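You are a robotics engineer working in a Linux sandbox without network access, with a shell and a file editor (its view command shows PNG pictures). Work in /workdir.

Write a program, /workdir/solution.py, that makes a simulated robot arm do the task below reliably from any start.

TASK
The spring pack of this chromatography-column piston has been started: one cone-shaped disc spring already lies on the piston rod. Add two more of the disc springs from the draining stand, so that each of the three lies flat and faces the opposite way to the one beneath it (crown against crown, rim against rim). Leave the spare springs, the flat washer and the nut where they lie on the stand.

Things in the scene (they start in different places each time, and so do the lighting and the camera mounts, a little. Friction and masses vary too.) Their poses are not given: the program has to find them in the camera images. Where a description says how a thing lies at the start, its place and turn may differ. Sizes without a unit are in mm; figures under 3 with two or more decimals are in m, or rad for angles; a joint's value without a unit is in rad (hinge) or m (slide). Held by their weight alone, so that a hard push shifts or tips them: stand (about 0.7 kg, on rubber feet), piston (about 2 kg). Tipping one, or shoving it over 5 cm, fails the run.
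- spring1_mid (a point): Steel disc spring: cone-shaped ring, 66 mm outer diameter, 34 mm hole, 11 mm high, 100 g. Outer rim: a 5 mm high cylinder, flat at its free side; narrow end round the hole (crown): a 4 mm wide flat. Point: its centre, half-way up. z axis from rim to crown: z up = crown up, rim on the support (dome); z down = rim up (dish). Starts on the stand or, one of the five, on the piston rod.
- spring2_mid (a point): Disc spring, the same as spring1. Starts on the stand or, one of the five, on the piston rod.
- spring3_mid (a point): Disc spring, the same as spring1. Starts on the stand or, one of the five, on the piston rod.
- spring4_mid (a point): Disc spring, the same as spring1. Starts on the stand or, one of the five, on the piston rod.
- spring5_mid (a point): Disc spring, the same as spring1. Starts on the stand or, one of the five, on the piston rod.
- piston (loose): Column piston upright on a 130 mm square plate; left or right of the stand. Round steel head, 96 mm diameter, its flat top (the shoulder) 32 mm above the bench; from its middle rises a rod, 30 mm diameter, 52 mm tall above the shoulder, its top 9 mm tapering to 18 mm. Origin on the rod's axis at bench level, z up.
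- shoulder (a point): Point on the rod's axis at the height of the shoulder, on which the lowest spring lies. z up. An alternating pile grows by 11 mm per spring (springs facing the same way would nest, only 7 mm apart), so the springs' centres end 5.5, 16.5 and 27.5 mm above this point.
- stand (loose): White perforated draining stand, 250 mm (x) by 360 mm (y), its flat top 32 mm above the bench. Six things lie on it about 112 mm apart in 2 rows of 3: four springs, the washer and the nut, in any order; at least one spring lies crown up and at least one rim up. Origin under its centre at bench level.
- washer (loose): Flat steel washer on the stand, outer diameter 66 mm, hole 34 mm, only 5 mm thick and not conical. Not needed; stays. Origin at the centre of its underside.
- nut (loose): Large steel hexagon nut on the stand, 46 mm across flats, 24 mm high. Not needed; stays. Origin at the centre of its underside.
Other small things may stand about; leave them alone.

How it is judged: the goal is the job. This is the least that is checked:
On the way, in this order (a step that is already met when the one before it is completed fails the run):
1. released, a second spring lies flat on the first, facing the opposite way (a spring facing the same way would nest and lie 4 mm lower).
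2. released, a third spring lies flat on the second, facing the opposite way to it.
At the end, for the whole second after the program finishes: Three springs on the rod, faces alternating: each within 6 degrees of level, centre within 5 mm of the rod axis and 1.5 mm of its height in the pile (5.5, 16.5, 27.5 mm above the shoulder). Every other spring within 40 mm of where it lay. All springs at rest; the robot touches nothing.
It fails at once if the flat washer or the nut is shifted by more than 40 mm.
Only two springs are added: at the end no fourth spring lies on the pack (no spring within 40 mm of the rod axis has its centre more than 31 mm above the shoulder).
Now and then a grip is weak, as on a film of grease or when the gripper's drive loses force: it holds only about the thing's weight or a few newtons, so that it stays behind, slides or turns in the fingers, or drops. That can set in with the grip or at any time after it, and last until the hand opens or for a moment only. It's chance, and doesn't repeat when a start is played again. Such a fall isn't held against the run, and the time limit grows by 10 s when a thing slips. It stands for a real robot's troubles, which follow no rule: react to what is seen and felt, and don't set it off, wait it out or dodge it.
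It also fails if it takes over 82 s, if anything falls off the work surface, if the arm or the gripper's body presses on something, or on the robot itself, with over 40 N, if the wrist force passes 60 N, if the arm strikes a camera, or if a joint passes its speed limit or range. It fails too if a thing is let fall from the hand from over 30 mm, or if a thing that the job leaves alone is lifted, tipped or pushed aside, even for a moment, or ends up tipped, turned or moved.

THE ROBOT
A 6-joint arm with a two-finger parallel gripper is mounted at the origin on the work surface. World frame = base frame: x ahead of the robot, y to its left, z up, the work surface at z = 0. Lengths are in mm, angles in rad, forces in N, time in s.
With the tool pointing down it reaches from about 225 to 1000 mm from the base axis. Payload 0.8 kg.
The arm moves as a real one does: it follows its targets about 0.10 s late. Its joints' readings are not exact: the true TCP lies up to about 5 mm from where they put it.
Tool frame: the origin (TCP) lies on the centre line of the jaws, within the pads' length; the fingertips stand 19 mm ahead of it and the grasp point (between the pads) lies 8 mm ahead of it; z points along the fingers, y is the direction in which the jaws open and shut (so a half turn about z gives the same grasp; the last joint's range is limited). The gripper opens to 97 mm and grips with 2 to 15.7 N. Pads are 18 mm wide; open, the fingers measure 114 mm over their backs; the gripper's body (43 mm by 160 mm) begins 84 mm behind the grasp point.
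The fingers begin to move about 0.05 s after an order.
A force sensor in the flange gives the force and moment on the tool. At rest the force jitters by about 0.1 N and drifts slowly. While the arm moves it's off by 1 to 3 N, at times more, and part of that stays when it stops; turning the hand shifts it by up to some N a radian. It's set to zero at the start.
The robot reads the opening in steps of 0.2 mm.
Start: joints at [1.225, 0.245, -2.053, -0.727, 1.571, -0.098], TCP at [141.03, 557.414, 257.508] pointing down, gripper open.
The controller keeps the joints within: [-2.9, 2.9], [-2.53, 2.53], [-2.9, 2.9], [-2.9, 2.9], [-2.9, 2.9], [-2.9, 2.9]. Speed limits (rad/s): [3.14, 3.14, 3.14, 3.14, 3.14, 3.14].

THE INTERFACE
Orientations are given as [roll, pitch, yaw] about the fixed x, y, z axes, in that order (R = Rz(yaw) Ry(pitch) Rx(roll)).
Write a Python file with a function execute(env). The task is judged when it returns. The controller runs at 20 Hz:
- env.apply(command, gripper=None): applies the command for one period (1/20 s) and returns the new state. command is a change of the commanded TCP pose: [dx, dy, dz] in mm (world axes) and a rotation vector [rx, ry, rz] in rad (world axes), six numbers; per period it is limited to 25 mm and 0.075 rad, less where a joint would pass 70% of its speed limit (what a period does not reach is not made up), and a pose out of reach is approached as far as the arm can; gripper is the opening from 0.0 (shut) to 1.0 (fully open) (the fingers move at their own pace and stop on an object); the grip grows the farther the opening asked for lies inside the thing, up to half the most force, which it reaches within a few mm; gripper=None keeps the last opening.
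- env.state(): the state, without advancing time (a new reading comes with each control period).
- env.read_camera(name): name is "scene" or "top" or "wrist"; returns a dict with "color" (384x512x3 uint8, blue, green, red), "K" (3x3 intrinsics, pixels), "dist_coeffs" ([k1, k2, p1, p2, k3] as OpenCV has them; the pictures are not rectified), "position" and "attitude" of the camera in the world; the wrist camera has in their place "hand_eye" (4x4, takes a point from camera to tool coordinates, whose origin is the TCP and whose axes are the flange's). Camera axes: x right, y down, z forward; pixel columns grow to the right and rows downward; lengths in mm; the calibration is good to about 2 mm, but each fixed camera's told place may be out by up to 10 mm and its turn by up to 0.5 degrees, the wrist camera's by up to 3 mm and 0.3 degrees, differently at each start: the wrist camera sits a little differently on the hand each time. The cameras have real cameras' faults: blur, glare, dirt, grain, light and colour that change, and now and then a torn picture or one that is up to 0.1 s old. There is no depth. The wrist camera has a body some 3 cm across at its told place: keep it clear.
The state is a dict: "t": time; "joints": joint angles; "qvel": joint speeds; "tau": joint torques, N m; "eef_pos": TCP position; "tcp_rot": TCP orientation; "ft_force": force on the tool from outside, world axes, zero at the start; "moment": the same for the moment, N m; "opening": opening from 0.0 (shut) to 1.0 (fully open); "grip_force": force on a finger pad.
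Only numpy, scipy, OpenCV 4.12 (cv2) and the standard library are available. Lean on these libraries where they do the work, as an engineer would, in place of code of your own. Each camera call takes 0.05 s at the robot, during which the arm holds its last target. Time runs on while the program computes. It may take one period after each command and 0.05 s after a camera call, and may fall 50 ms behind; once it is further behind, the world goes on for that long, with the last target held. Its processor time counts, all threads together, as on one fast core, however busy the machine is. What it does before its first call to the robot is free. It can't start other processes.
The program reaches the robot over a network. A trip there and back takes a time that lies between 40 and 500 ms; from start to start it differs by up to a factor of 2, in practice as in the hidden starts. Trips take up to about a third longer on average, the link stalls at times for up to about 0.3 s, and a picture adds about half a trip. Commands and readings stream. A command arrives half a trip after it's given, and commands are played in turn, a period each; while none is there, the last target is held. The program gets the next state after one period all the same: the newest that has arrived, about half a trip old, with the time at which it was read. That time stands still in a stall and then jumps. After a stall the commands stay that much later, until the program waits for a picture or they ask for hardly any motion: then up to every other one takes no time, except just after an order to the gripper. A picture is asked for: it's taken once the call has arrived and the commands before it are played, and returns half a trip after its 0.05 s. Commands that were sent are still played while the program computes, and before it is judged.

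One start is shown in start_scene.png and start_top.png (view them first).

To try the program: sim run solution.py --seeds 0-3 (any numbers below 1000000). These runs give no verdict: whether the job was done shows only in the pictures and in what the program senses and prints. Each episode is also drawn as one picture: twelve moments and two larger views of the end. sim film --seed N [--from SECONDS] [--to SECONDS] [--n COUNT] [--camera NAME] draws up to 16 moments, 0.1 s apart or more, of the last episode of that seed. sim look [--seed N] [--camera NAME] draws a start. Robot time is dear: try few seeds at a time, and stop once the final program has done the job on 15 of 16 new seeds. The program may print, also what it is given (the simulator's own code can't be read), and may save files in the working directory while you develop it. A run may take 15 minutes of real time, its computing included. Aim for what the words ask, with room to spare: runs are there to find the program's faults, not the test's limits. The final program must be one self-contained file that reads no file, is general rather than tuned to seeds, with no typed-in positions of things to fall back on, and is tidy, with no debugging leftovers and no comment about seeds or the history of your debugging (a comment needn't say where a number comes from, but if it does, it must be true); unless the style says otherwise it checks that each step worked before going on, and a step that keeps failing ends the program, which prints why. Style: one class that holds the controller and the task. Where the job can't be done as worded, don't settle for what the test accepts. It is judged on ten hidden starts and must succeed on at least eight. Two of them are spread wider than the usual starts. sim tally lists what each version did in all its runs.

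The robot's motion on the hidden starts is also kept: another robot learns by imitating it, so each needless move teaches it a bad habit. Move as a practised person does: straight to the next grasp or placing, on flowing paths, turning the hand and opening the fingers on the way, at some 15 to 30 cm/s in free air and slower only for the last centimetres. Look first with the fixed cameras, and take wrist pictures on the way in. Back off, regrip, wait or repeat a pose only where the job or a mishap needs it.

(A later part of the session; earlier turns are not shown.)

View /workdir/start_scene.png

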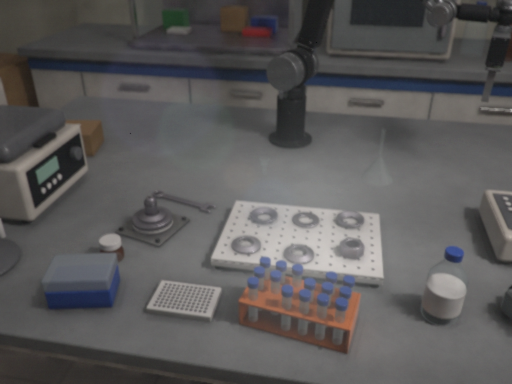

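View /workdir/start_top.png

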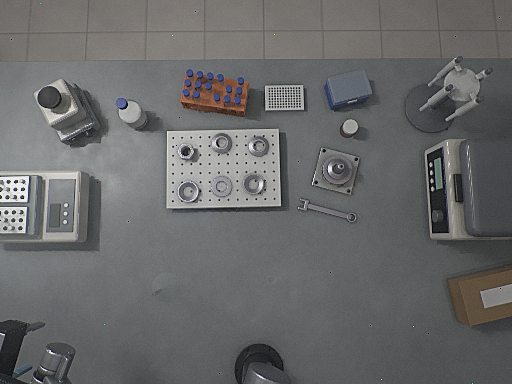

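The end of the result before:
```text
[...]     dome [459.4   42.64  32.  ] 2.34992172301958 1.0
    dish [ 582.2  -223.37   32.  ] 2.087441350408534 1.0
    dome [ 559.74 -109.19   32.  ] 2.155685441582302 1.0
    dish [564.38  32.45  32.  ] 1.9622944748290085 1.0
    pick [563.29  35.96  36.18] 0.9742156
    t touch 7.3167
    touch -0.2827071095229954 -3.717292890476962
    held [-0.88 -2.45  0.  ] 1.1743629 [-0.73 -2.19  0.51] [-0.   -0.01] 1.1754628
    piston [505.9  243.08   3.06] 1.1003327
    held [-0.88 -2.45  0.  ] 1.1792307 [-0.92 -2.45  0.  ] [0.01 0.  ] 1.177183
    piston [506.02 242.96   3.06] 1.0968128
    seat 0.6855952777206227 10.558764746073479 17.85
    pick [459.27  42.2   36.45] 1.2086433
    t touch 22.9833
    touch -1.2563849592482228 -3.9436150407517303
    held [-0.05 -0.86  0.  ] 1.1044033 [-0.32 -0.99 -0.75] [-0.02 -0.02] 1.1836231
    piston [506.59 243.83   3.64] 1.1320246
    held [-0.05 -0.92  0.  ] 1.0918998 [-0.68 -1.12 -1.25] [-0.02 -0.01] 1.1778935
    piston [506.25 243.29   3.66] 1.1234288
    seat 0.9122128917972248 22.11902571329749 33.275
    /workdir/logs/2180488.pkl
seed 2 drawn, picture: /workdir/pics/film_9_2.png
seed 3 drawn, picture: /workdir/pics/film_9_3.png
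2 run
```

View /workdir/pics/film_9_2.png

```bash
cd /workdir; cat > dump.py <<'E'
import pickle,sys,numpy as np
np.set_printoptions(precision=1,suppress=True,linewidth=200,floatmode='fixed')
L=pickle.load(open(sys.argv[1],'rb')); a,b=map(float,sys.argv[2:4])
T=L['s0']['eef_pos'].copy(); P={p[2]:p for p in L['pics']}
for i,(c,g,s) in enumerate(L['log']):
    T=T+c[:3]
    if a<=s['t']<=b:
        if i in P: print('PIC',P[i][3]['t'],P[i][3]['eef_pos'])
        print('%.2f'%s['t'],T,s['eef_pos']-T,'F',s['ft_force'],'g %.2f %.1f %.1f'%(g,s['opening']*97,s['grip_force']),'%.1f'%(s['tcp_rot'][1]*1000))
E
python3 dump.py logs/2180824.pkl 5 19.5
python3 -c "
import pickle,cv2,numpy as np
R=[]
for f in ('2180824','2180488'):
  p=[q[1]['color'] for q in pickle.load(open('logs/%s.pkl'%f,'rb'))['pics']]
  R+=[np.hstack([p[i] for i in k]) for k in ((2,3,5,6),(7,8,10,11))]
cv2.imwrite('m.png',np.vstack(R))"
```

View /workdir/m.png

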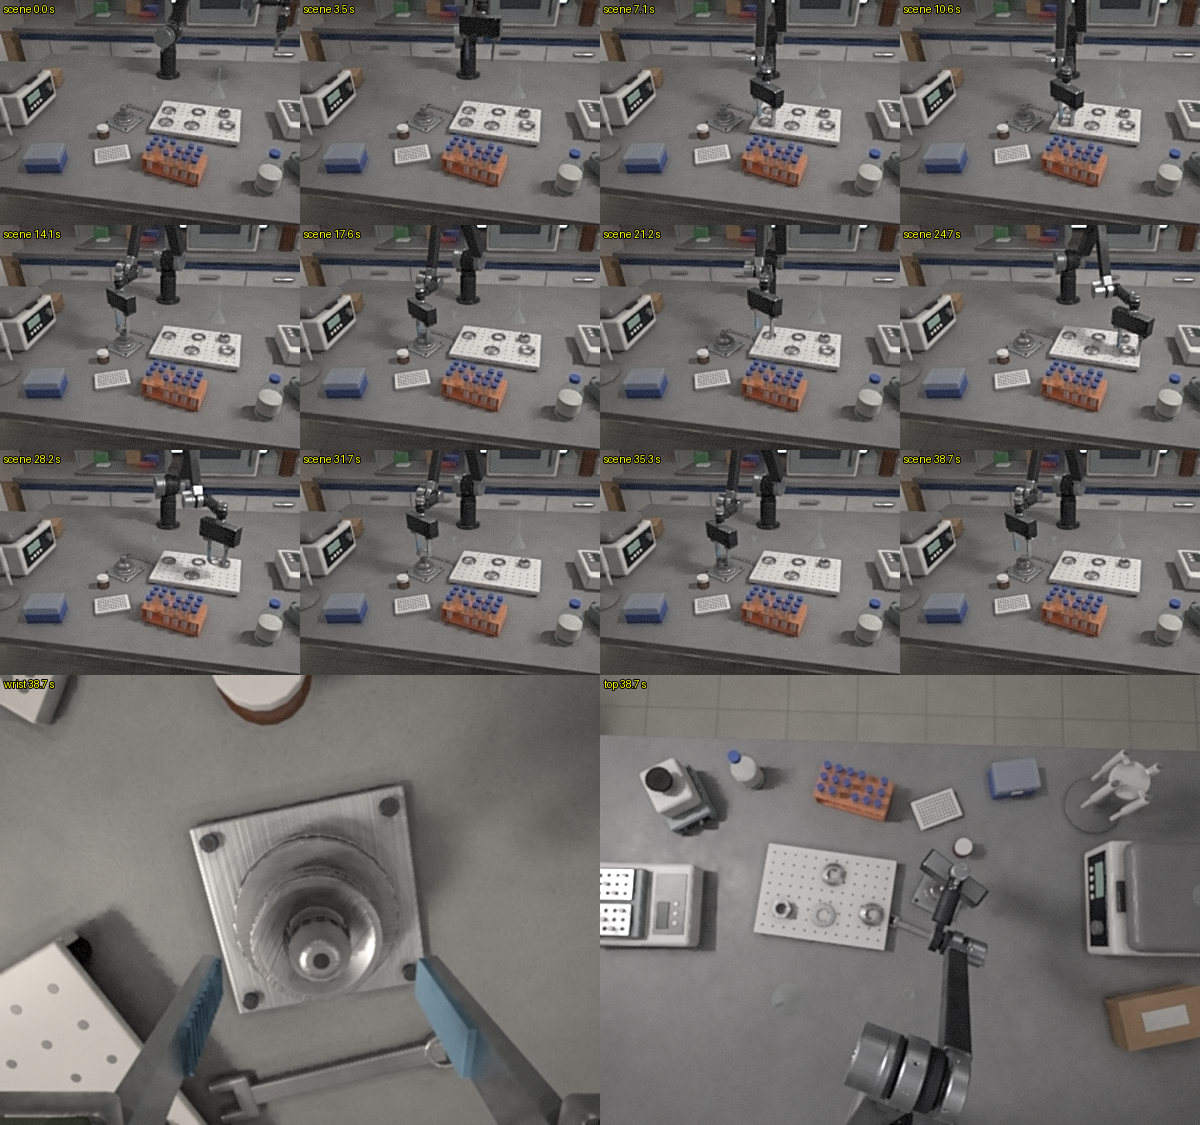

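```text
5.03 [567.2  66.6 157.5] [-26.1  13.8  87.7] F [-4.3 -1.6 -1.0] g 0.85 81.9 0.0 -9.4
5.07 [571.3  64.8 146.1] [-26.6  14.0  88.9] F [-4.0 -1.1 -0.8] g 0.85 81.9 0.0 -8.6
5.13 [575.0  63.2 135.9] [-24.9  13.0  82.9] F [-4.1 -2.4 -0.9] g 0.85 81.9 0.0 -7.0
5.18 [578.1  61.9 127.2] [-25.1  12.9  81.4] F [-4.4 -1.6 -1.6] g 0.85 81.9 0.0 -4.8
5.25 [580.7  60.8 120.0] [-22.2  11.9  75.8] F [-2.9 -0.2  0.7] g 0.85 81.9 0.0 -7.7
5.30 [582.7  59.9 114.5] [-20.2  11.0  70.1] F [-4.7 -0.4 -0.7] g 0.85 81.9 0.0 -7.8
5.35 [584.1  59.3 110.6] [-18.1   9.8  61.6] F [-4.4 -0.2 -0.4] g 0.85 81.9 0.0 -6.3
5.39 [585.0  58.9 108.2] [-16.4   8.6  53.2] F [-4.9  1.2 -0.4] g 0.85 81.9 0.0 -4.2
5.42 [585.4  58.8 107.2] [-15.5   7.8  47.8] F [-5.7  0.8 -0.0] g 0.85 81.9 0.0 -2.7
5.49 [585.4  58.7 107.0] [-12.3   5.3  30.1] F [-5.5 -0.2 -0.4] g 0.85 81.9 0.0 2.0
5.53 [585.4  58.7 107.0] [-10.2   4.1  21.9] F [-5.8 -0.5  0.1] g 0.85 81.9 0.0 3.3
5.60 [585.4  58.7 107.0] [-6.8  2.5 11.7] F [-4.4  0.5  0.3] g 0.85 81.9 0.0 3.9
5.62 [585.4  58.7 107.0] [-6.1  2.2  9.6] F [-4.5 -0.7  0.3] g 0.85 81.9 0.0 3.9
PIC 6.0667 [585.4  59.2 107.4]
6.12 [585.4  58.7 107.0] [-0.0  0.4  0.4] F [-5.0 -0.3  0.2] g 0.85 81.9 0.0 -1.5
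6.15 [585.4  58.7 106.8] [-0.0  0.4  0.6] F [-4.8 -0.0  0.3] g 0.85 81.9 0.0 -1.5
6.18 [585.4  58.7 105.9] [0.1 0.4 1.6] F [-4.9 -0.1  0.3] g 0.85 81.9 0.0 -1.6
6.26 [585.3  58.8 103.6] [0.2 0.4 3.8] F [-4.4 -0.5  0.4] g 0.85 81.9 0.0 -1.6
6.31 [585.2  58.8  99.8] [0.3 0.4 7.6] F [-4.7 -0.2  0.1] g 0.85 81.9 0.0 -1.6
6.37 [585.0  58.9  94.5] [ 0.5  0.3 12.9] F [-4.5 -0.3  0.3] g 0.85 81.9 0.0 -1.7
6.42 [584.7  58.9  87.8] [ 0.8  0.2 19.7] F [-4.5 -0.5  0.1] g 0.85 81.9 0.0 -1.7
6.46 [584.4  59.0  80.4] [ 1.2  0.2 27.1] F [-5.0 -0.4  0.2] g 0.85 81.9 0.0 -2.1
6.50 [584.1  59.0  73.7] [ 1.7  0.1 34.0] F [-5.1 -1.0 -0.2] g 0.85 81.9 0.0 -3.1
6.58 [583.9  59.1  68.4] [ 2.9  0.1 38.6] F [-4.3 -0.8 -0.3] g 0.85 81.9 0.0 -6.2
6.62 [583.8  59.1  64.6] [ 3.8  0.0 39.8] F [-5.0 -1.2  0.7] g 0.85 81.9 0.0 -7.8
6.66 [583.7  59.2  62.3] [ 4.4  0.0 39.3] F [-5.2 -1.6 -0.2] g 0.85 81.9 0.0 -8.7
6.72 [583.7  59.2  61.4] [ 5.3  0.0 33.9] F [-3.1  0.3 -1.2] g 0.85 81.9 0.0 -9.4
6.78 [583.7  59.2  61.2] [ 5.7  0.0 26.5] F [-3.8  0.2 -0.0] g 0.85 81.9 0.0 -9.6
6.79 [583.7  59.2  61.2] [ 5.6  0.0 24.1] F [-3.3  0.2 -0.0] g 0.85 81.9 0.0 -9.3
6.83 [583.7  59.2  61.2] [ 5.1  0.0 18.1] F [-3.5 -0.7  0.5] g 0.85 81.9 0.0 -8.2
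6.92 [583.7  59.2  61.2] [ 3.1 -0.0  7.0] F [-3.9 -0.7  0.9] g 0.85 81.9 0.0 -4.6
6.96 [583.7  59.2  61.2] [ 2.4 -0.0  4.3] F [-4.2 -0.3  0.1] g 0.85 81.9 0.0 -3.4
6.99 [583.7  59.2  61.2] [ 1.8 -0.0  2.4] F [-4.3 -1.1  0.2] g 0.85 81.9 0.0 -2.6
7.05 [583.7  59.2  61.2] [ 1.2 -0.0  0.8] F [-4.6 -0.6  0.0] g 0.85 81.9 0.0 -2.1
7.12 [583.7  59.2  60.8] [ 1.1 -0.0  1.1] F [-4.5 -0.8  0.3] g 0.85 81.9 0.0 -2.6
7.17 [583.7  59.2  60.4] [ 1.0 -0.0  1.5] F [-4.5 -0.7  0.2] g 0.85 81.9 0.0 -2.7
7.21 [583.7  59.2  60.0] [ 0.9 -0.0  1.8] F [-4.8 -0.5  0.5] g 0.85 81.9 0.0 -2.5
7.25 [583.7  59.2  59.6] [ 0.7 -0.0  2.1] F [-5.2 -0.7  0.1] g 0.85 81.9 0.0 -2.3
7.32 [583.7  59.2  59.2] [ 0.5 -0.0  2.4] F [-5.4 -0.7  0.1] g 0.85 81.9 0.0 -2.1
7.38 [583.7  59.2  58.8] [ 0.4 -0.0  2.8] F [-4.9 -0.2  0.2] g 0.85 81.9 0.0 -1.9
7.42 [583.7  59.2  58.4] [ 0.4 -0.0  3.2] F [-4.9 -0.5  0.0] g 0.85 81.9 0.0 -2.1
7.47 [583.7  59.2  58.0] [ 0.5 -0.0  3.7] F [-4.7 -0.3  0.1] g 0.85 81.9 0.0 -2.6
7.52 [583.7  59.2  57.6] [ 0.6 -0.0  4.2] F [-4.6 -0.3 -0.2] g 0.85 81.9 0.0 -3.2
7.57 [583.7  59.2  57.2] [ 0.7 -0.0  4.7] F [-5.0 -0.4  0.5] g 0.85 81.9 0.0 -3.8
7.62 [583.7  59.2  56.8] [ 0.7 -0.0  4.8] F [-4.6 -0.9  0.4] g 0.85 81.9 0.0 -3.9
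7.67 [583.7  59.2  56.4] [ 0.7 -0.0  4.6] F [-4.4 -0.5 -0.1] g 0.85 81.9 0.0 -3.6
7.72 [583.7  59.2  56.0] [ 0.6 -0.0  4.4] F [-4.3 -0.7 -0.6] g 0.85 81.9 0.0 -3.3
7.78 [583.7  59.2  55.6] [ 0.5 -0.0  4.1] F [-4.6 -0.0 -0.3] g 0.85 81.9 0.0 -3.0
7.83 [583.7  59.2  55.2] [ 0.5 -0.0  3.9] F [-4.9 -0.6  0.0] g 0.85 81.9 0.0 -2.8
7.87 [583.7  59.2  54.8] [ 0.5 -0.0  3.9] F [-4.9 -0.5  0.1] g 0.85 81.9 0.0 -2.7
7.92 [583.7  59.2  54.4] [ 0.4 -0.0  3.8] F [-4.6 -0.9  0.1] g 0.85 81.9 0.0 -2.6
7.97 [583.7  59.2  54.0] [ 0.4 -0.0  3.7] F [-4.5 -0.9  0.5] g 0.85 81.9 0.0 -2.5
8.01 [583.7  59.2  53.6] [ 0.4 -0.0  3.8] F [-4.2 -0.8  0.6] g 0.85 81.9 0.0 -2.4
8.07 [583.7  59.2  53.2] [ 0.4 -0.0  3.7] F [-4.5 -0.1  0.7] g 0.85 81.9 0.0 -2.4
8.11 [583.7  59.2  52.8] [ 0.4 -0.0  3.8] F [-4.0 -0.5  0.9] g 0.85 81.9 0.0 -2.4
8.17 [583.7  59.2  52.4] [ 0.4 -0.0  3.7] F [-4.3 -1.0  0.4] g 0.85 81.9 0.0 -2.4
8.22 [583.7  59.2  52.0] [ 0.4 -0.0  3.6] F [-4.7 -0.8  0.2] g 0.85 81.9 0.0 -2.4
8.27 [583.7  59.2  51.6] [ 0.4 -0.0  3.7] F [-4.9 -0.4  0.1] g 0.85 81.9 0.0 -2.4
8.32 [583.7  59.2  51.2] [ 0.4 -0.0  3.8] F [-6.9 -1.0  5.1] g 0.85 81.9 2.6 -2.9
8.38 [583.7  59.2  51.2] [ 0.4 -0.0  3.7] F [-8.3 -1.3  7.4] g 0.85 81.9 3.7 -3.5
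8.40 [583.7  59.2  51.2] [ 0.5 -0.0  3.7] F [-8.7 -1.4  8.7] g 0.85 81.9 4.3 -3.7
8.43 [583.7  59.2  51.2] [0.5 0.0 3.7] F [-9.9 -1.8 10.5] g 0.85 81.9 5.2 -4.0
8.53 [583.7  59.2  51.2] [0.5 0.0 3.6] F [-12.8  -2.4  15.1] g 0.85 81.9 7.6 -4.9
8.57 [583.7  59.2  51.2] [0.5 0.0 3.5] F [-14.5  -2.8  17.4] g 0.85 81.9 8.7 -5.3
8.62 [583.7  59.2  51.2] [0.5 0.0 3.5] F [-16.4  -3.3  19.9] g 0.85 81.9 10.0 -5.8
8.65 [583.7  59.2  51.2] [0.5 0.0 3.4] F [-16.6  -3.3  21.0] g 0.85 81.9 10.5 -6.0
8.71 [583.7  59.2  51.2] [0.5 0.0 3.4] F [-16.6  -3.2  20.5] g 0.85 81.9 10.3 -6.2
8.77 [583.7  59.2  51.4] [0.5 0.0 3.3] F [-16.7  -3.2  20.4] g 0.85 81.9 10.2 -6.2
8.82 [583.7  59.2  52.1] [0.5 0.0 2.5] F [-16.3  -3.2  20.5] g 0.85 81.9 10.2 -6.2
8.85 [583.7  59.2  53.7] [0.5 0.0 0.9] F [-16.5  -3.0  20.4] g 0.85 81.9 10.2 -6.2
8.88 [583.7  59.2  55.3] [ 0.5  0.0 -0.6] F [-16.5  -3.3  20.5] g 0.85 81.9 10.2 -6.2
8.93 [583.7  59.2  56.0] [ 0.5  0.0 -1.4] F [-16.2  -3.1  20.5] g 0.85 81.9 10.2 -6.2
8.99 [583.7  59.2  56.2] [ 0.5  0.0 -1.6] F [-16.6  -3.0  20.6] g 0.85 81.9 10.2 -6.2
9.03 [583.7  59.2  56.2] [ 0.5  0.0 -1.6] F [-16.8  -3.1  20.3] g 0.85 81.9 10.2 -6.2
9.12 [583.7  59.2  56.2] [ 0.5  0.0 -1.6] F [-16.3  -3.3  20.4] g 0.85 81.9 10.2 -6.2
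9.18 [583.7  59.2  56.2] [ 0.5  0.0 -1.6] F [-16.4  -3.1  20.4] g 0.85 81.9 10.2 -6.2
9.20 [583.7  59.2  56.2] [ 0.5  0.0 -1.6] F [-15.8  -3.1  21.2] g 0.85 81.9 10.6 -6.1
9.23 [583.7  59.2  56.2] [ 0.5  0.0 -1.6] F [-13.3  -3.0  20.9] g 0.85 81.9 10.5 -5.8
9.32 [583.7  59.2  56.2] [ 0.3  0.0 -1.4] F [-4.2 -1.9 11.3] g 0.85 81.9 5.7 -4.9
9.37 [583.7  59.2  56.2] [ 0.3  0.0 -1.4] F [-3.9 -1.6 11.8] g 0.00 81.9 6.0 -4.8
9.39 [583.7  59.2  56.2] [ 0.3  0.0 -1.4] F [-3.6 -1.8 12.2] g 0.00 81.9 6.0 -4.7
9.47 [583.7  59.2  56.2] [ 0.3  0.0 -1.4] F [-3.8 -1.8 12.3] g 0.00 81.9 6.1 -4.7
9.52 [583.7  59.2  56.2] [ 0.3  0.0 -1.4] F [-3.8 -1.8 12.6] g 0.00 81.9 6.1 -4.7
9.55 [583.7  59.2  56.2] [ 0.3  0.0 -1.4] F [-3.9 -1.7 12.4] g 0.00 81.9 6.1 -4.7
9.61 [583.7  59.2  56.2] [ 0.3  0.0 -1.4] F [-3.7 -1.6 12.5] g 0.00 81.9 6.2 -4.7
9.62 [583.7  59.2  56.2] [ 0.3  0.0 -1.4] F [-3.7 -1.8 12.3] g 0.00 81.9 6.2 -4.7
9.62 [583.7  59.2  56.2] [ 0.3  0.0 -1.4] F [-3.7 -1.8 12.3] g 0.00 81.9 6.2 -4.7
9.77 [583.7  59.2  56.2] [ 0.2  1.1 -1.5] F [-0.1  3.9  7.4] g 0.00 68.3 3.7 -1.0
9.82 [583.7  59.2  56.2] [ 0.2  1.1 -1.5] F [-1.1  3.7  7.7] g 0.00 64.9 9.1 -1.0
9.88 [583.7  59.2  56.2] [ 0.2  1.1 -1.5] F [-1.0  3.3  7.8] g 0.00 64.9 9.1 -1.0
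9.90 [583.7  59.2  56.2] [ 0.2  1.1 -1.5] F [-0.9  3.6  8.1] g 0.00 64.9 9.1 -1.0
9.95 [583.7  59.2  56.2] [ 0.2  1.1 -1.5] F [-0.9  3.7  7.8] g 0.00 64.9 9.1 -1.0
10.02 [583.7  59.2  56.2] [ 0.2  0.9 -1.5] F [-3.7  0.9 10.9] g 0.00 64.9 12.4 -1.2
10.07 [583.7  59.2  56.2] [ 0.2  0.9 -1.5] F [-3.9  0.9 11.2] g 0.00 64.9 12.4 -1.2
10.12 [583.7  59.2  56.2] [ 0.2  0.9 -1.5] F [-3.6  1.0 11.0] g 0.00 64.9 12.4 -1.2
10.16 [583.7  59.2  56.2] [ 0.2  0.9 -1.5] F [-3.7  1.2 11.0] g 0.00 64.9 12.4 -1.2
10.22 [583.7  59.2  56.2] [ 0.2  0.9 -1.5] F [-3.7  1.1 11.1] g 0.00 64.9 12.4 -1.2
10.28 [583.7  59.2  56.2] [ 0.2  0.9 -1.5] F [-3.6  1.2 10.8] g 0.00 64.9 12.4 -1.2
10.32 [583.7  59.2  56.2] [ 0.1  0.9 -1.5] F [-3.6  1.0 10.9] g 0.00 64.9 12.4 -1.2
10.36 [583.7  59.2  56.5] [ 0.2  0.9 -1.8] F [-3.5  0.9 11.1] g 0.00 64.9 12.4 -1.2
10.43 [583.7  59.2  57.5] [ 0.2  0.9 -2.8] F [-3.8  1.1 11.1] g 0.00 64.9 12.4 -1.2
10.47 [583.7  59.1  59.9] [ 0.2  0.9 -5.3] F [-3.8  0.9 11.1] g 0.00 64.9 12.4 -1.2
10.52 [583.6  59.0  64.0] [ 0.2  1.0 -9.3] F [-3.6  1.0 10.9] g 0.00 64.9 12.4 -1.2
10.56 [583.6  58.8  69.7] [  0.2   1.3 -15.0] F [-3.5  1.1 11.1] g 0.00 64.9 12.4 -1.2
10.62 [583.5  58.1  77.0] [  0.3   2.0 -22.4] F [-3.8  0.9 11.2] g 0.00 64.9 12.4 -1.2
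10.66 [583.3  56.8  85.8] [  0.5   3.3 -31.1] F [-3.6  1.2 11.0] g 0.00 64.9 12.4 -1.2
10.70 [583.0  54.5  95.0] [  0.8   5.6 -40.3] F [-3.2  1.2 11.3] g 0.00 64.9 12.5 -1.1
10.75 [582.5  51.1 103.0] [  1.1   8.8 -48.3] F [-2.1 -0.0  7.9] g 0.00 64.9 11.6 -0.4
10.81 [581.9  47.0 109.1] [  0.4  12.6 -54.0] F [-3.5 -0.5  1.4] g 0.00 64.9 8.9 2.7
10.86 [581.2  42.3 113.3] [ -0.2  17.1 -57.0] F [-4.9 -0.7 -1.5] g 0.00 64.9 7.8 6.9
10.92 [580.4  36.8 115.9] [  0.1  22.5 -54.7] F [-4.5 -0.8 -1.2] g 0.00 64.9 7.8 8.1
10.97 [579.4  30.5 117.0] [  0.9  28.8 -48.7] F [-4.5  0.3 -1.7] g 0.00 64.9 7.8 7.8
11.02 [578.3  22.9 117.0] [  1.9  36.3 -40.1] F [-4.8  0.0 -1.1] g 0.00 64.9 7.8 7.0
11.06 [577.1  13.8 117.0] [  2.9  44.6 -32.5] F [-4.7 -0.3 -0.7] g 0.00 64.9 7.8 6.3
11.12 [575.7   3.1 117.0] [  4.1  52.6 -22.0] F [-6.2  0.5 -0.6] g 0.00 64.9 7.8 4.8
11.16 [574.1  -8.7 117.0] [  5.6  61.7 -15.5] F [-4.1  0.3 -0.4] g 0.00 64.9 7.8 3.4
11.21 [572.7 -20.5 117.0] [ 7.1 69.2 -9.1] F [-4.1 -0.7  0.3] g 0.00 64.9 7.8 1.9
11.24 [571.4 -31.0 117.0] [ 8.5 76.3 -5.7] F [-4.9 -0.5 -0.4] g 0.00 64.9 7.8 0.7
11.28 [570.3 -40.0 117.0] [10.0 80.3 -2.4] F [-5.8  0.7  0.0] g 0.00 64.9 7.8 -1.2
11.34 [569.4 -47.3 117.0] [11.1 79.4  0.3] F [-4.7  0.3 -1.3] g 0.00 64.9 7.8 -3.3
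11.38 [568.8 -53.0 117.0] [10.9 78.3  0.7] F [-4.4 -1.4 -1.5] g 0.00 64.9 7.8 -3.1
11.46 [568.3 -57.0 117.0] [ 8.5 67.8 -0.2] F [-4.0  0.6 -0.6] g 0.00 64.9 7.8 0.2
11.53 [568.0 -59.4 117.0] [ 6.2 55.3 -0.9] F [-4.4 -0.4 -2.7] g 0.00 64.9 7.8 2.6
11.56 [567.9 -60.5 117.0] [ 5.3 48.6 -1.0] F [-3.8 -0.5 -1.2] g 0.00 64.9 7.8 2.7
11.61 [567.9 -60.7 117.0] [ 3.9 37.7 -1.0] F [-4.8 -0.3 -1.9] g 0.00 64.9 7.8 2.8
11.64 [567.9 -60.7 117.0] [ 3.1 30.8 -1.0] F [-4.8 -1.1 -2.0] g 0.00 64.9 7.8 2.8
11.69 [567.9 -60.7 117.0] [ 2.0 21.7 -1.0] F [-4.7 -0.9 -1.8] g 0.00 64.9 7.8 2.7
11.77 [567.9 -60.7 117.0] [ 0.9 11.0 -0.7] F [-4.4 -0.4 -0.3] g 0.00 64.9 7.8 1.8
PIC 12.25 [568.0 -60.3 117.7]
12.30 [567.9 -60.7 117.0] [0.1 0.4 0.7] F [-4.1 -0.3 -1.1] g 0.00 64.9 7.8 -1.7
12.35 [567.9 -60.7 117.0] [0.1 0.4 0.7] F [-3.8 -0.6 -1.2] g 0.00 64.9 7.8 -1.8
12.38 [567.9 -60.7 117.0] [0.1 0.4 0.7] F [-4.2 -0.6 -1.2] g 0.00 64.9 7.8 -1.8
12.45 [567.9 -60.7 117.0] [0.1 0.4 0.7] F [-4.1 -0.5 -1.3] g 0.00 64.9 7.8 -1.9
PIC 12.8833 [568.0 -60.3 117.8]
12.94 [567.9 -60.7 117.0] [0.2 0.4 0.8] F [-4.2 -0.7 -1.0] g 0.00 64.9 7.8 -2.0
12.98 [567.8 -60.9 117.0] [0.2 0.6 0.8] F [-4.2 -0.6 -1.5] g 0.00 64.9 7.8 -2.0
13.04 [567.6 -62.0 116.9] [0.4 1.7 0.8] F [-4.1 -0.5 -1.2] g 0.00 64.9 7.8 -2.0
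13.08 [567.2 -64.6 116.8] [0.8 4.2 1.0] F [-4.0 -0.7 -1.5] g 0.00 64.9 7.8 -2.0
13.14 [566.5 -68.9 116.6] [1.6 8.5 1.2] F [-4.1 -0.6 -1.2] g 0.00 64.9 7.8 -2.0
13.19 [565.4 -74.9 116.2] [ 2.6 14.5  1.5] F [-4.2 -0.7 -1.4] g 0.00 64.9 7.8 -2.0
13.22 [564.1 -82.6 115.8] [ 3.9 22.3  2.0] F [-4.2 -0.5 -1.2] g 0.00 64.9 7.8 -2.0
13.30 [562.5 -92.0 115.3] [ 5.6 31.6  2.5] F [-4.3 -0.5 -1.0] g 0.00 64.9 7.8 -2.0
13.33 [ 560.7 -102.1  114.7] [ 7.3 41.7  3.1] F [-4.3 -0.7 -1.2] g 0.00 64.9 7.8 -2.1
13.39 [ 559.1 -111.4  114.2] [ 8.9 50.4  3.6] F [-4.0 -0.1 -1.4] g 0.00 64.9 7.8 -2.3
13.45 [ 557.8 -119.1  113.8] [ 9.9 55.6  4.1] F [-5.0  0.1 -1.0] g 0.00 64.9 7.8 -2.7
13.48 [ 556.7 -125.2  113.4] [10.5 59.2  4.3] F [-4.3  0.3 -0.9] g 0.00 64.9 7.8 -2.6
13.53 [ 556.0 -129.4  113.2] [10.4 59.2  4.3] F [-3.8  0.9 -1.3] g 0.00 64.9 7.8 -2.6
13.58 [ 555.5 -132.0  113.1] [ 9.4 53.8  4.3] F [-4.8 -0.8 -2.2] g 0.00 64.9 7.8 -3.0
13.62 [ 555.4 -133.1  113.0] [ 8.5 47.7  4.4] F [-4.3 -1.3 -0.3] g 0.00 64.9 7.8 -3.6
13.69 [ 555.3 -133.3  113.0] [ 6.5 35.0  4.5] F [-4.1 -0.8 -1.4] g 0.00 64.9 7.8 -4.9
13.73 [ 555.3 -133.3  113.0] [ 5.2 26.9  4.7] F [-4.4 -1.0 -1.4] g 0.00 64.9 7.8 -5.9
13.79 [ 555.3 -133.3  113.0] [ 3.5 17.0  4.8] F [-4.4 -1.7 -0.8] g 0.00 64.9 7.8 -6.9
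13.85 [ 555.3 -133.3  113.0] [1.9 9.3 4.9] F [-4.4 -1.8 -1.4] g 0.00 64.9 7.8 -7.5
PIC 14.275 [ 554.3 -132.9  113.5]
14.34 [ 555.3 -133.3  113.0] [-1.1  0.4  0.3] F [-4.1  0.1 -1.4] g 0.00 64.9 7.8 -0.5
14.39 [ 555.3 -133.3  112.8] [-1.1  0.4  0.4] F [-4.1 -0.4 -0.8] g 0.00 64.9 7.8 -0.3
14.43 [ 555.3 -133.3  111.9] [-1.1  0.4  1.3] F [-4.2 -0.3 -1.2] g 0.00 64.9 7.8 -0.2
14.47 [ 555.3 -133.3  110.2] [-1.1  0.4  2.9] F [-4.3 -0.1 -0.8] g 0.00 64.9 7.8 -0.2
14.53 [ 555.3 -133.3  108.3] [-1.2  0.4  4.8] F [-4.2 -0.2 -1.2] g 0.00 64.9 7.8 -0.1
14.59 [ 555.3 -133.3  106.4] [-1.2  0.4  6.7] F [-4.1 -0.1 -0.9] g 0.00 64.9 7.8 -0.0
14.64 [ 555.3 -133.3  104.4] [-1.2  0.4  8.6] F [-4.1  0.1 -0.8] g 0.00 64.9 7.8 0.0
14.70 [ 555.3 -133.3  102.5] [-1.0  0.4 10.4] F [-3.9 -0.4 -0.7] g 0.00 64.9 7.8 -0.4
14.75 [ 555.3 -133.3  100.5] [-0.8  0.3 11.9] F [-3.9 -0.4 -0.7] g 0.00 64.9 7.8 -1.2
14.79 [ 555.3 -133.3   98.6] [-0.6  0.2 12.9] F [-5.1 -0.7 -0.7] g 0.00 64.9 7.8 -1.7
14.83 [ 555.3 -133.3   96.6] [-0.4  0.2 13.6] F [-5.1 -0.7 -0.8] g 0.00 64.9 7.8 -1.9
14.88 [ 555.3 -133.3   94.7] [-0.2  0.1 13.9] F [-4.5 -0.4 -1.1] g 0.00 64.9 7.8 -1.9
14.93 [ 555.3 -133.3   92.7] [ 0.0  0.0 14.2] F [-4.8 -0.3 -1.5] g 0.00 64.9 7.8 -2.0
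14.98 [ 555.3 -133.3   90.8] [ 0.4 -0.1 14.6] F [-5.3 -0.5 -0.6] g 0.00 64.9 7.8 -2.6
15.03 [ 555.3 -133.3   88.8] [ 0.7 -0.2 14.9] F [-5.0 -0.9 -0.6] g 0.00 64.9 7.8 -3.1
15.09 [ 555.3 -133.3   86.9] [ 1.0 -0.3 14.7] F [-5.8  0.1 -0.7] g 0.00 64.9 7.8 -3.7
15.14 [ 555.3 -133.3   84.9] [ 1.3 -0.4 14.9] F [-4.5 -0.5 -0.3] g 0.00 64.9 7.8 -4.1
15.18 [ 555.3 -133.3   83.0] [ 1.5 -0.5 15.6] F [-5.3 -0.2 -0.9] g 0.00 64.9 7.8 -4.4
15.23 [ 555.3 -133.3   81.0] [ 1.8 -0.6 15.5] F [-4.1 -0.7 -0.5] g 0.00 64.9 7.8 -5.0
15.29 [ 555.3 -133.3   79.1] [ 2.1 -0.7 15.3] F [-4.7 -0.4 -0.6] g 0.00 64.9 7.8 -5.6
15.34 [ 555.3 -133.3   77.1] [ 2.3 -0.8 15.5] F [-5.2  0.2  0.4] g 0.00 64.9 7.9 -5.9
15.39 [ 555.3 -133.3   75.5] [ 2.5 -0.9 15.3] F [-6.1 -1.3  1.6] g 0.00 64.7 7.9 -6.2
15.44 [ 555.3 -133.3   74.6] [ 2.1 -1.0 14.1] F [-7.0 -1.7  2.0] g 0.00 64.9 7.9 -6.2
15.49 [ 555.3 -133.3   74.4] [ 1.4 -0.8 12.0] F [-8.4 -1.1  2.3] g 0.00 64.7 7.9 -4.9
15.54 [ 555.3 -133.3   74.4] [ 0.6 -0.4  9.6] F [-8.0 -0.6  0.6] g 0.00 64.7 7.8 -3.2
15.58 [ 555.3 -133.3   74.4] [ 0.3 -0.3  7.7] F [-7.3 -0.1  0.4] g 0.00 64.7 7.8 -2.6
15.65 [ 555.3 -133.3   74.4] [ 0.4 -0.3  5.1] F [-5.3 -0.0 -0.7] g 0.00 64.7 7.8 -3.0
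15.69 [ 555.3 -133.3   74.4] [ 0.5 -0.3  3.6] F [-5.6 -0.1 -0.4] g 0.00 64.7 7.9 -2.8
15.75 [ 555.3 -133.3   74.4] [ 0.5 -0.2  1.8] F [-6.2  0.1 -0.7] g 0.00 64.7 7.9 -2.4
15.79 [ 555.3 -133.3   74.4] [ 0.5 -0.2  1.0] F [-5.5 -0.2 -0.4] g 0.00 64.7 7.8 -2.2
15.83 [ 555.3 -133.3   74.0] [ 0.5 -0.2  1.1] F [-4.9 -0.1 -0.6] g 0.00 64.7 7.9 -2.5
15.90 [ 555.3 -133.3   73.6] [ 0.5 -0.2  1.5] F [-4.8  0.2 -0.7] g 0.00 64.7 7.8 -2.7
15.95 [ 555.3 -133.3   73.2] [ 0.5 -0.2  1.9] F [-4.8 -0.2 -0.5] g 0.00 64.7 7.8 -2.7
15.99 [ 555.3 -133.3   72.8] [ 0.5 -0.2  2.3] F [-4.8 -0.2 -0.4] g 0.00 64.7 7.8 -2.7
16.02 [ 555.3 -133.3   72.4] [ 0.5 -0.2  2.7] F [-4.6 -0.6 -0.0] g 0.00 64.7 7.9 -2.7
16.08 [ 555.3 -133.3   72.0] [ 0.4 -0.1  3.1] F [-4.7 -0.2 -0.2] g 0.00 64.7 7.8 -2.6
16.14 [ 555.3 -133.3   71.6] [ 0.4 -0.1  3.4] F [-4.4 -0.3 -0.2] g 0.00 64.7 7.9 -2.6
16.19 [ 555.3 -133.3   71.2] [ 0.4 -0.1  3.9] F [-4.3 -0.2 -0.3] g 0.00 64.7 7.8 -3.0
16.25 [ 555.3 -133.3   70.8] [ 0.4 -0.1  4.3] F [-4.4 -0.4 -0.2] g 0.00 64.7 7.9 -3.5
16.27 [ 555.3 -133.3   70.4] [ 0.4 -0.1  4.6] F [-4.2 -0.5 -0.5] g 0.00 64.7 7.9 -3.6
16.31 [ 555.3 -133.3   70.0] [ 0.4 -0.1  4.7] F [-4.2 -0.2  0.1] g 0.00 64.7 7.9 -3.6
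16.38 [ 555.3 -133.3   69.6] [ 0.3 -0.1  4.4] F [-4.1 -0.8 -0.8] g 0.00 64.7 7.8 -3.1
16.43 [ 555.3 -133.3   69.2] [ 0.2 -0.1  4.2] F [-3.9 -0.5 -0.6] g 0.00 64.7 7.9 -2.8
16.48 [ 555.3 -133.3   68.8] [ 0.2 -0.0  4.0] F [-4.0 -0.9 -0.2] g 0.00 64.7 7.9 -2.6
16.52 [ 555.3 -133.3   68.4] [ 0.1 -0.0  4.0] F [-3.9 -1.2 -0.6] g 0.00 64.7 7.9 -2.5
16.59 [ 555.3 -133.3   68.0] [0.1 0.0 3.8] F [-4.1 -0.8 -0.2] g 0.00 64.7 7.8 -2.3
16.64 [ 555.3 -133.3   67.6] [0.1 0.0 3.7] F [-4.3 -0.9 -0.5] g 0.00 64.7 7.9 -2.2
16.70 [ 555.3 -133.3   67.2] [0.1 0.0 3.7] F [-4.4 -0.8 -0.3] g 0.00 64.7 7.9 -2.1
16.73 [ 555.3 -133.3   66.8] [0.1 0.0 3.8] F [-4.4 -1.3 -0.5] g 0.00 64.7 7.8 -2.1
16.79 [ 555.3 -133.3   66.4] [0.1 0.1 3.7] F [-4.4 -1.7 -0.8] g 0.00 64.7 7.8 -2.1
16.79 [ 555.3 -133.3   66.0] [0.1 0.1 4.1] F [-4.4 -1.7 -0.8] g 0.00 64.7 7.8 -2.1
16.79 [ 555.3 -133.3   65.6] [0.1 0.1 4.5] F [-4.4 -1.7 -0.8] g 0.00 64.7 7.8 -2.1
16.93 [ 555.3 -133.3   65.2] [0.3 0.3 3.8] F [-4.6 -2.4  0.1] g 0.00 64.7 7.8 -2.5
16.99 [ 555.3 -133.3   64.8] [0.3 0.3 3.8] F [-4.0 -2.2 -0.6] g 0.00 64.7 7.8 -2.5
17.04 [ 555.3 -133.3   64.4] [0.3 0.3 3.8] F [-4.1 -2.1 -0.7] g 0.00 64.7 7.8 -2.4
17.09 [ 555.3 -133.3   64.0] [0.3 0.4 4.0] F [-4.2 -2.0 -0.5] g 0.00 64.7 7.8 -2.3
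17.14 [ 555.3 -133.3   63.6] [0.3 0.4 4.3] F [-4.3 -1.7 -0.7] g 0.00 64.7 7.8 -2.4
17.18 [ 555.3 -133.3   63.2] [0.3 0.4 4.6] F [-4.9 -2.0 -0.7] g 0.00 64.7 7.8 -2.5
17.24 [ 555.3 -133.3   62.8] [0.4 0.4 4.6] F [-4.5 -1.6 -0.5] g 0.00 64.7 7.8 -2.5
17.29 [ 555.3 -133.3   62.4] [0.4 0.4 4.6] F [-4.3 -1.6 -0.6] g 0.00 64.7 7.8 -2.5
17.34 [ 555.3 -133.3   62.0] [0.4 0.4 4.6] F [-4.5 -1.2 -0.1] g 0.00 64.7 7.8 -2.5
17.39 [ 555.3 -133.3   61.6] [0.4 0.4 4.5] F [-4.5 -1.6 -0.1] g 0.00 64.7 7.8 -2.5
17.45 [ 555.3 -133.3   61.2] [0.5 0.4 4.6] F [-4.3 -1.2  0.3] g 0.00 64.7 7.8 -2.9
17.47 [ 555.3 -133.3   60.8] [0.5 0.3 4.9] F [-4.7 -1.5  0.4] g 0.00 64.7 7.8 -3.0
17.53 [ 555.3 -133.3   60.4] [0.6 0.3 4.8] F [-4.4 -1.0  1.0] g 0.00 64.9 7.8 -3.1
17.59 [ 555.3 -133.3   60.0] [0.6 0.3 4.8] F [-4.7 -1.0  3.0] g 0.00 64.9 7.9 -3.3
17.64 [ 555.3 -133.3   59.6] [0.7 0.3 5.0] F [-5.4 -1.2  3.3] g 0.00 64.9 7.9 -3.6
17.68 [ 555.3 -133.3   59.2] [0.7 0.2 5.1] F [-5.7 -1.1  4.1] g 0.00 64.9 8.4 -3.9
17.74 [ 555.3 -133.3   59.4] [0.8 0.2 4.7] F [-6.6 -1.3  7.2] g 0.00 64.9 9.4 -4.5
17.78 [ 555.3 -133.3   60.2] [1.0 0.1 3.7] F [-7.3 -0.7  8.5] g 0.00 64.9 9.9 -5.2
17.85 [ 555.3 -133.3   62.0] [1.1 0.0 1.7] F [-7.3 -1.2 10.0] g 0.00 64.9 10.4 -6.1
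17.88 [ 555.3 -133.3   63.7] [ 1.2 -0.1 -0.1] F [-7.4 -1.3 10.1] g 0.00 64.9 10.6 -6.6
17.95 [ 555.3 -133.3   64.6] [ 1.4 -0.1 -1.3] F [-7.6 -2.0 10.9] g 0.00 64.9 10.9 -7.4
17.98 [ 555.3 -133.3   64.8] [ 1.4 -0.2 -1.6] F [-7.3 -1.8 11.4] g 0.00 64.9 11.0 -7.7
18.03 [ 555.3 -133.3   64.8] [ 1.5 -0.2 -1.9] F [-6.9 -2.8 11.5] g 0.85 64.9 11.0 -8.1
18.09 [ 555.3 -133.3   64.8] [ 1.6 -0.3 -2.3] F [-6.4 -2.6 11.0] g 0.85 64.7 10.8 -8.3
18.14 [ 555.3 -133.3   64.8] [ 1.5 -0.2 -2.7] F [-6.0 -2.6  9.9] g 0.85 64.7 10.5 -7.9
18.19 [ 555.3 -133.3   64.8] [ 1.5 -0.2 -2.7] F [-5.6 -2.9  9.2] g 0.85 64.5 10.4 -7.8
18.23 [ 555.3 -133.3   64.8] [ 1.5 -0.2 -2.7] F [-5.9 -2.8  9.4] g 0.85 64.5 10.4 -7.8
18.28 [ 555.3 -133.3   64.8] [ 1.3 -0.2 -2.8] F [-4.5 -3.1 10.0] g 0.85 64.5 10.4 -7.0
18.35 [ 555.3 -133.3   64.8] [ 0.5  0.1 -3.2] F [-4.0 -2.9  6.6] g 0.85 64.5 9.5 -2.9
18.38 [ 555.3 -133.3   64.8] [ 0.3  0.3 -3.2] F [-4.0 -2.4  5.1] g 0.85 64.5 9.2 -1.6
18.44 [ 555.3 -133.3   64.8] [-0.0  0.7 -3.3] F [-3.9  0.2  2.7] g 0.85 66.0 1.0 0.7
18.49 [ 555.3 -133.3   64.8] [-0.7  1.2 -3.8] F [-4.3 -0.7 -0.6] g 0.85 71.4 0.0 4.0
18.52 [ 555.3 -133.3   64.8] [-1.1  1.4 -3.9] F [-4.2  0.3 -0.8] g 0.85 74.6 0.0 5.0
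18.57 [ 555.3 -133.3   64.8] [-1.4  1.5 -3.7] F [-4.3 -0.1 -0.5] g 0.85 79.4 0.0 5.3
18.64 [ 555.3 -133.3   65.0] [-1.2  1.4 -2.9] F [-4.3 -0.4  0.0] g 0.85 81.5 0.0 3.9
18.68 [ 555.3 -133.3   66.1] [-1.1  1.4 -3.4] F [-3.7 -0.9  0.0] g 0.85 81.7 0.0 3.1
18.73 [ 555.3 -133.3   68.7] [-0.9  1.3 -5.3] F [-4.1 -0.3 -0.3] g 0.85 81.9 0.0 2.1
18.79 [ 555.3 -133.3   73.0] [-0.7  1.2 -9.0] F [-4.2 -0.1  0.2] g 0.85 81.9 0.0 1.3
18.84 [ 555.3 -133.3   79.0] [ -0.7   1.2 -14.7] F [-4.0 -0.2 -0.3] g 0.85 81.9 0.0 0.8
18.90 [ 555.3 -133.3   86.7] [ -0.6   1.2 -22.0] F [-4.4 -0.1 -0.3] g 0.85 81.9 0.0 0.3
18.95 [ 555.3 -133.3   95.1] [ -0.5   1.2 -30.3] F [-4.3  0.2 -0.3] g 0.85 81.9 0.0 0.1
18.97 [ 555.3 -133.3  102.8] [ -0.5   1.2 -37.9] F [-4.3  0.2 -0.3] g 0.85 81.9 0.0 0.1
18.97 [ 555.3 -133.3  108.8] [ -0.5   1.2 -43.9] F [-4.3  0.2 -0.3] g 0.85 81.9 0.0 0.1
18.97 [ 555.3 -133.3  113.1] [ -0.5   1.2 -48.3] F [-4.3  0.2 -0.3] g 0.85 81.9 0.0 0.1
19.15 [ 555.3 -133.3  115.7] [ -0.9   1.1 -49.3] F [-4.2 -0.3 -0.4] g 0.85 81.9 0.0 1.1
19.19 [ 555.3 -133.3  116.8] [ -1.2   1.2 -48.5] F [-4.2 -0.6 -0.6] g 0.85 81.9 0.0 2.0
19.24 [ 555.3 -133.3  117.0] [ -1.5   1.3 -45.0] F [-4.7 -1.5 -0.1] g 0.85 81.9 0.0 3.1
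19.30 [ 555.3 -133.3  117.0] [ -2.1   1.5 -38.4] F [-4.1 -0.6 -0.6] g 0.85 81.9 0.0 4.2
19.32 [ 555.3 -133.3  117.0] [ -2.4   1.6 -34.9] F [-4.3 -0.5 -0.5] g 0.85 81.9 0.0 4.5
19.39 [ 555.3 -133.3  117.0] [ -3.2   1.9 -24.7] F [-4.5 -0.1 -1.2] g 0.85 81.9 0.0 5.1
```

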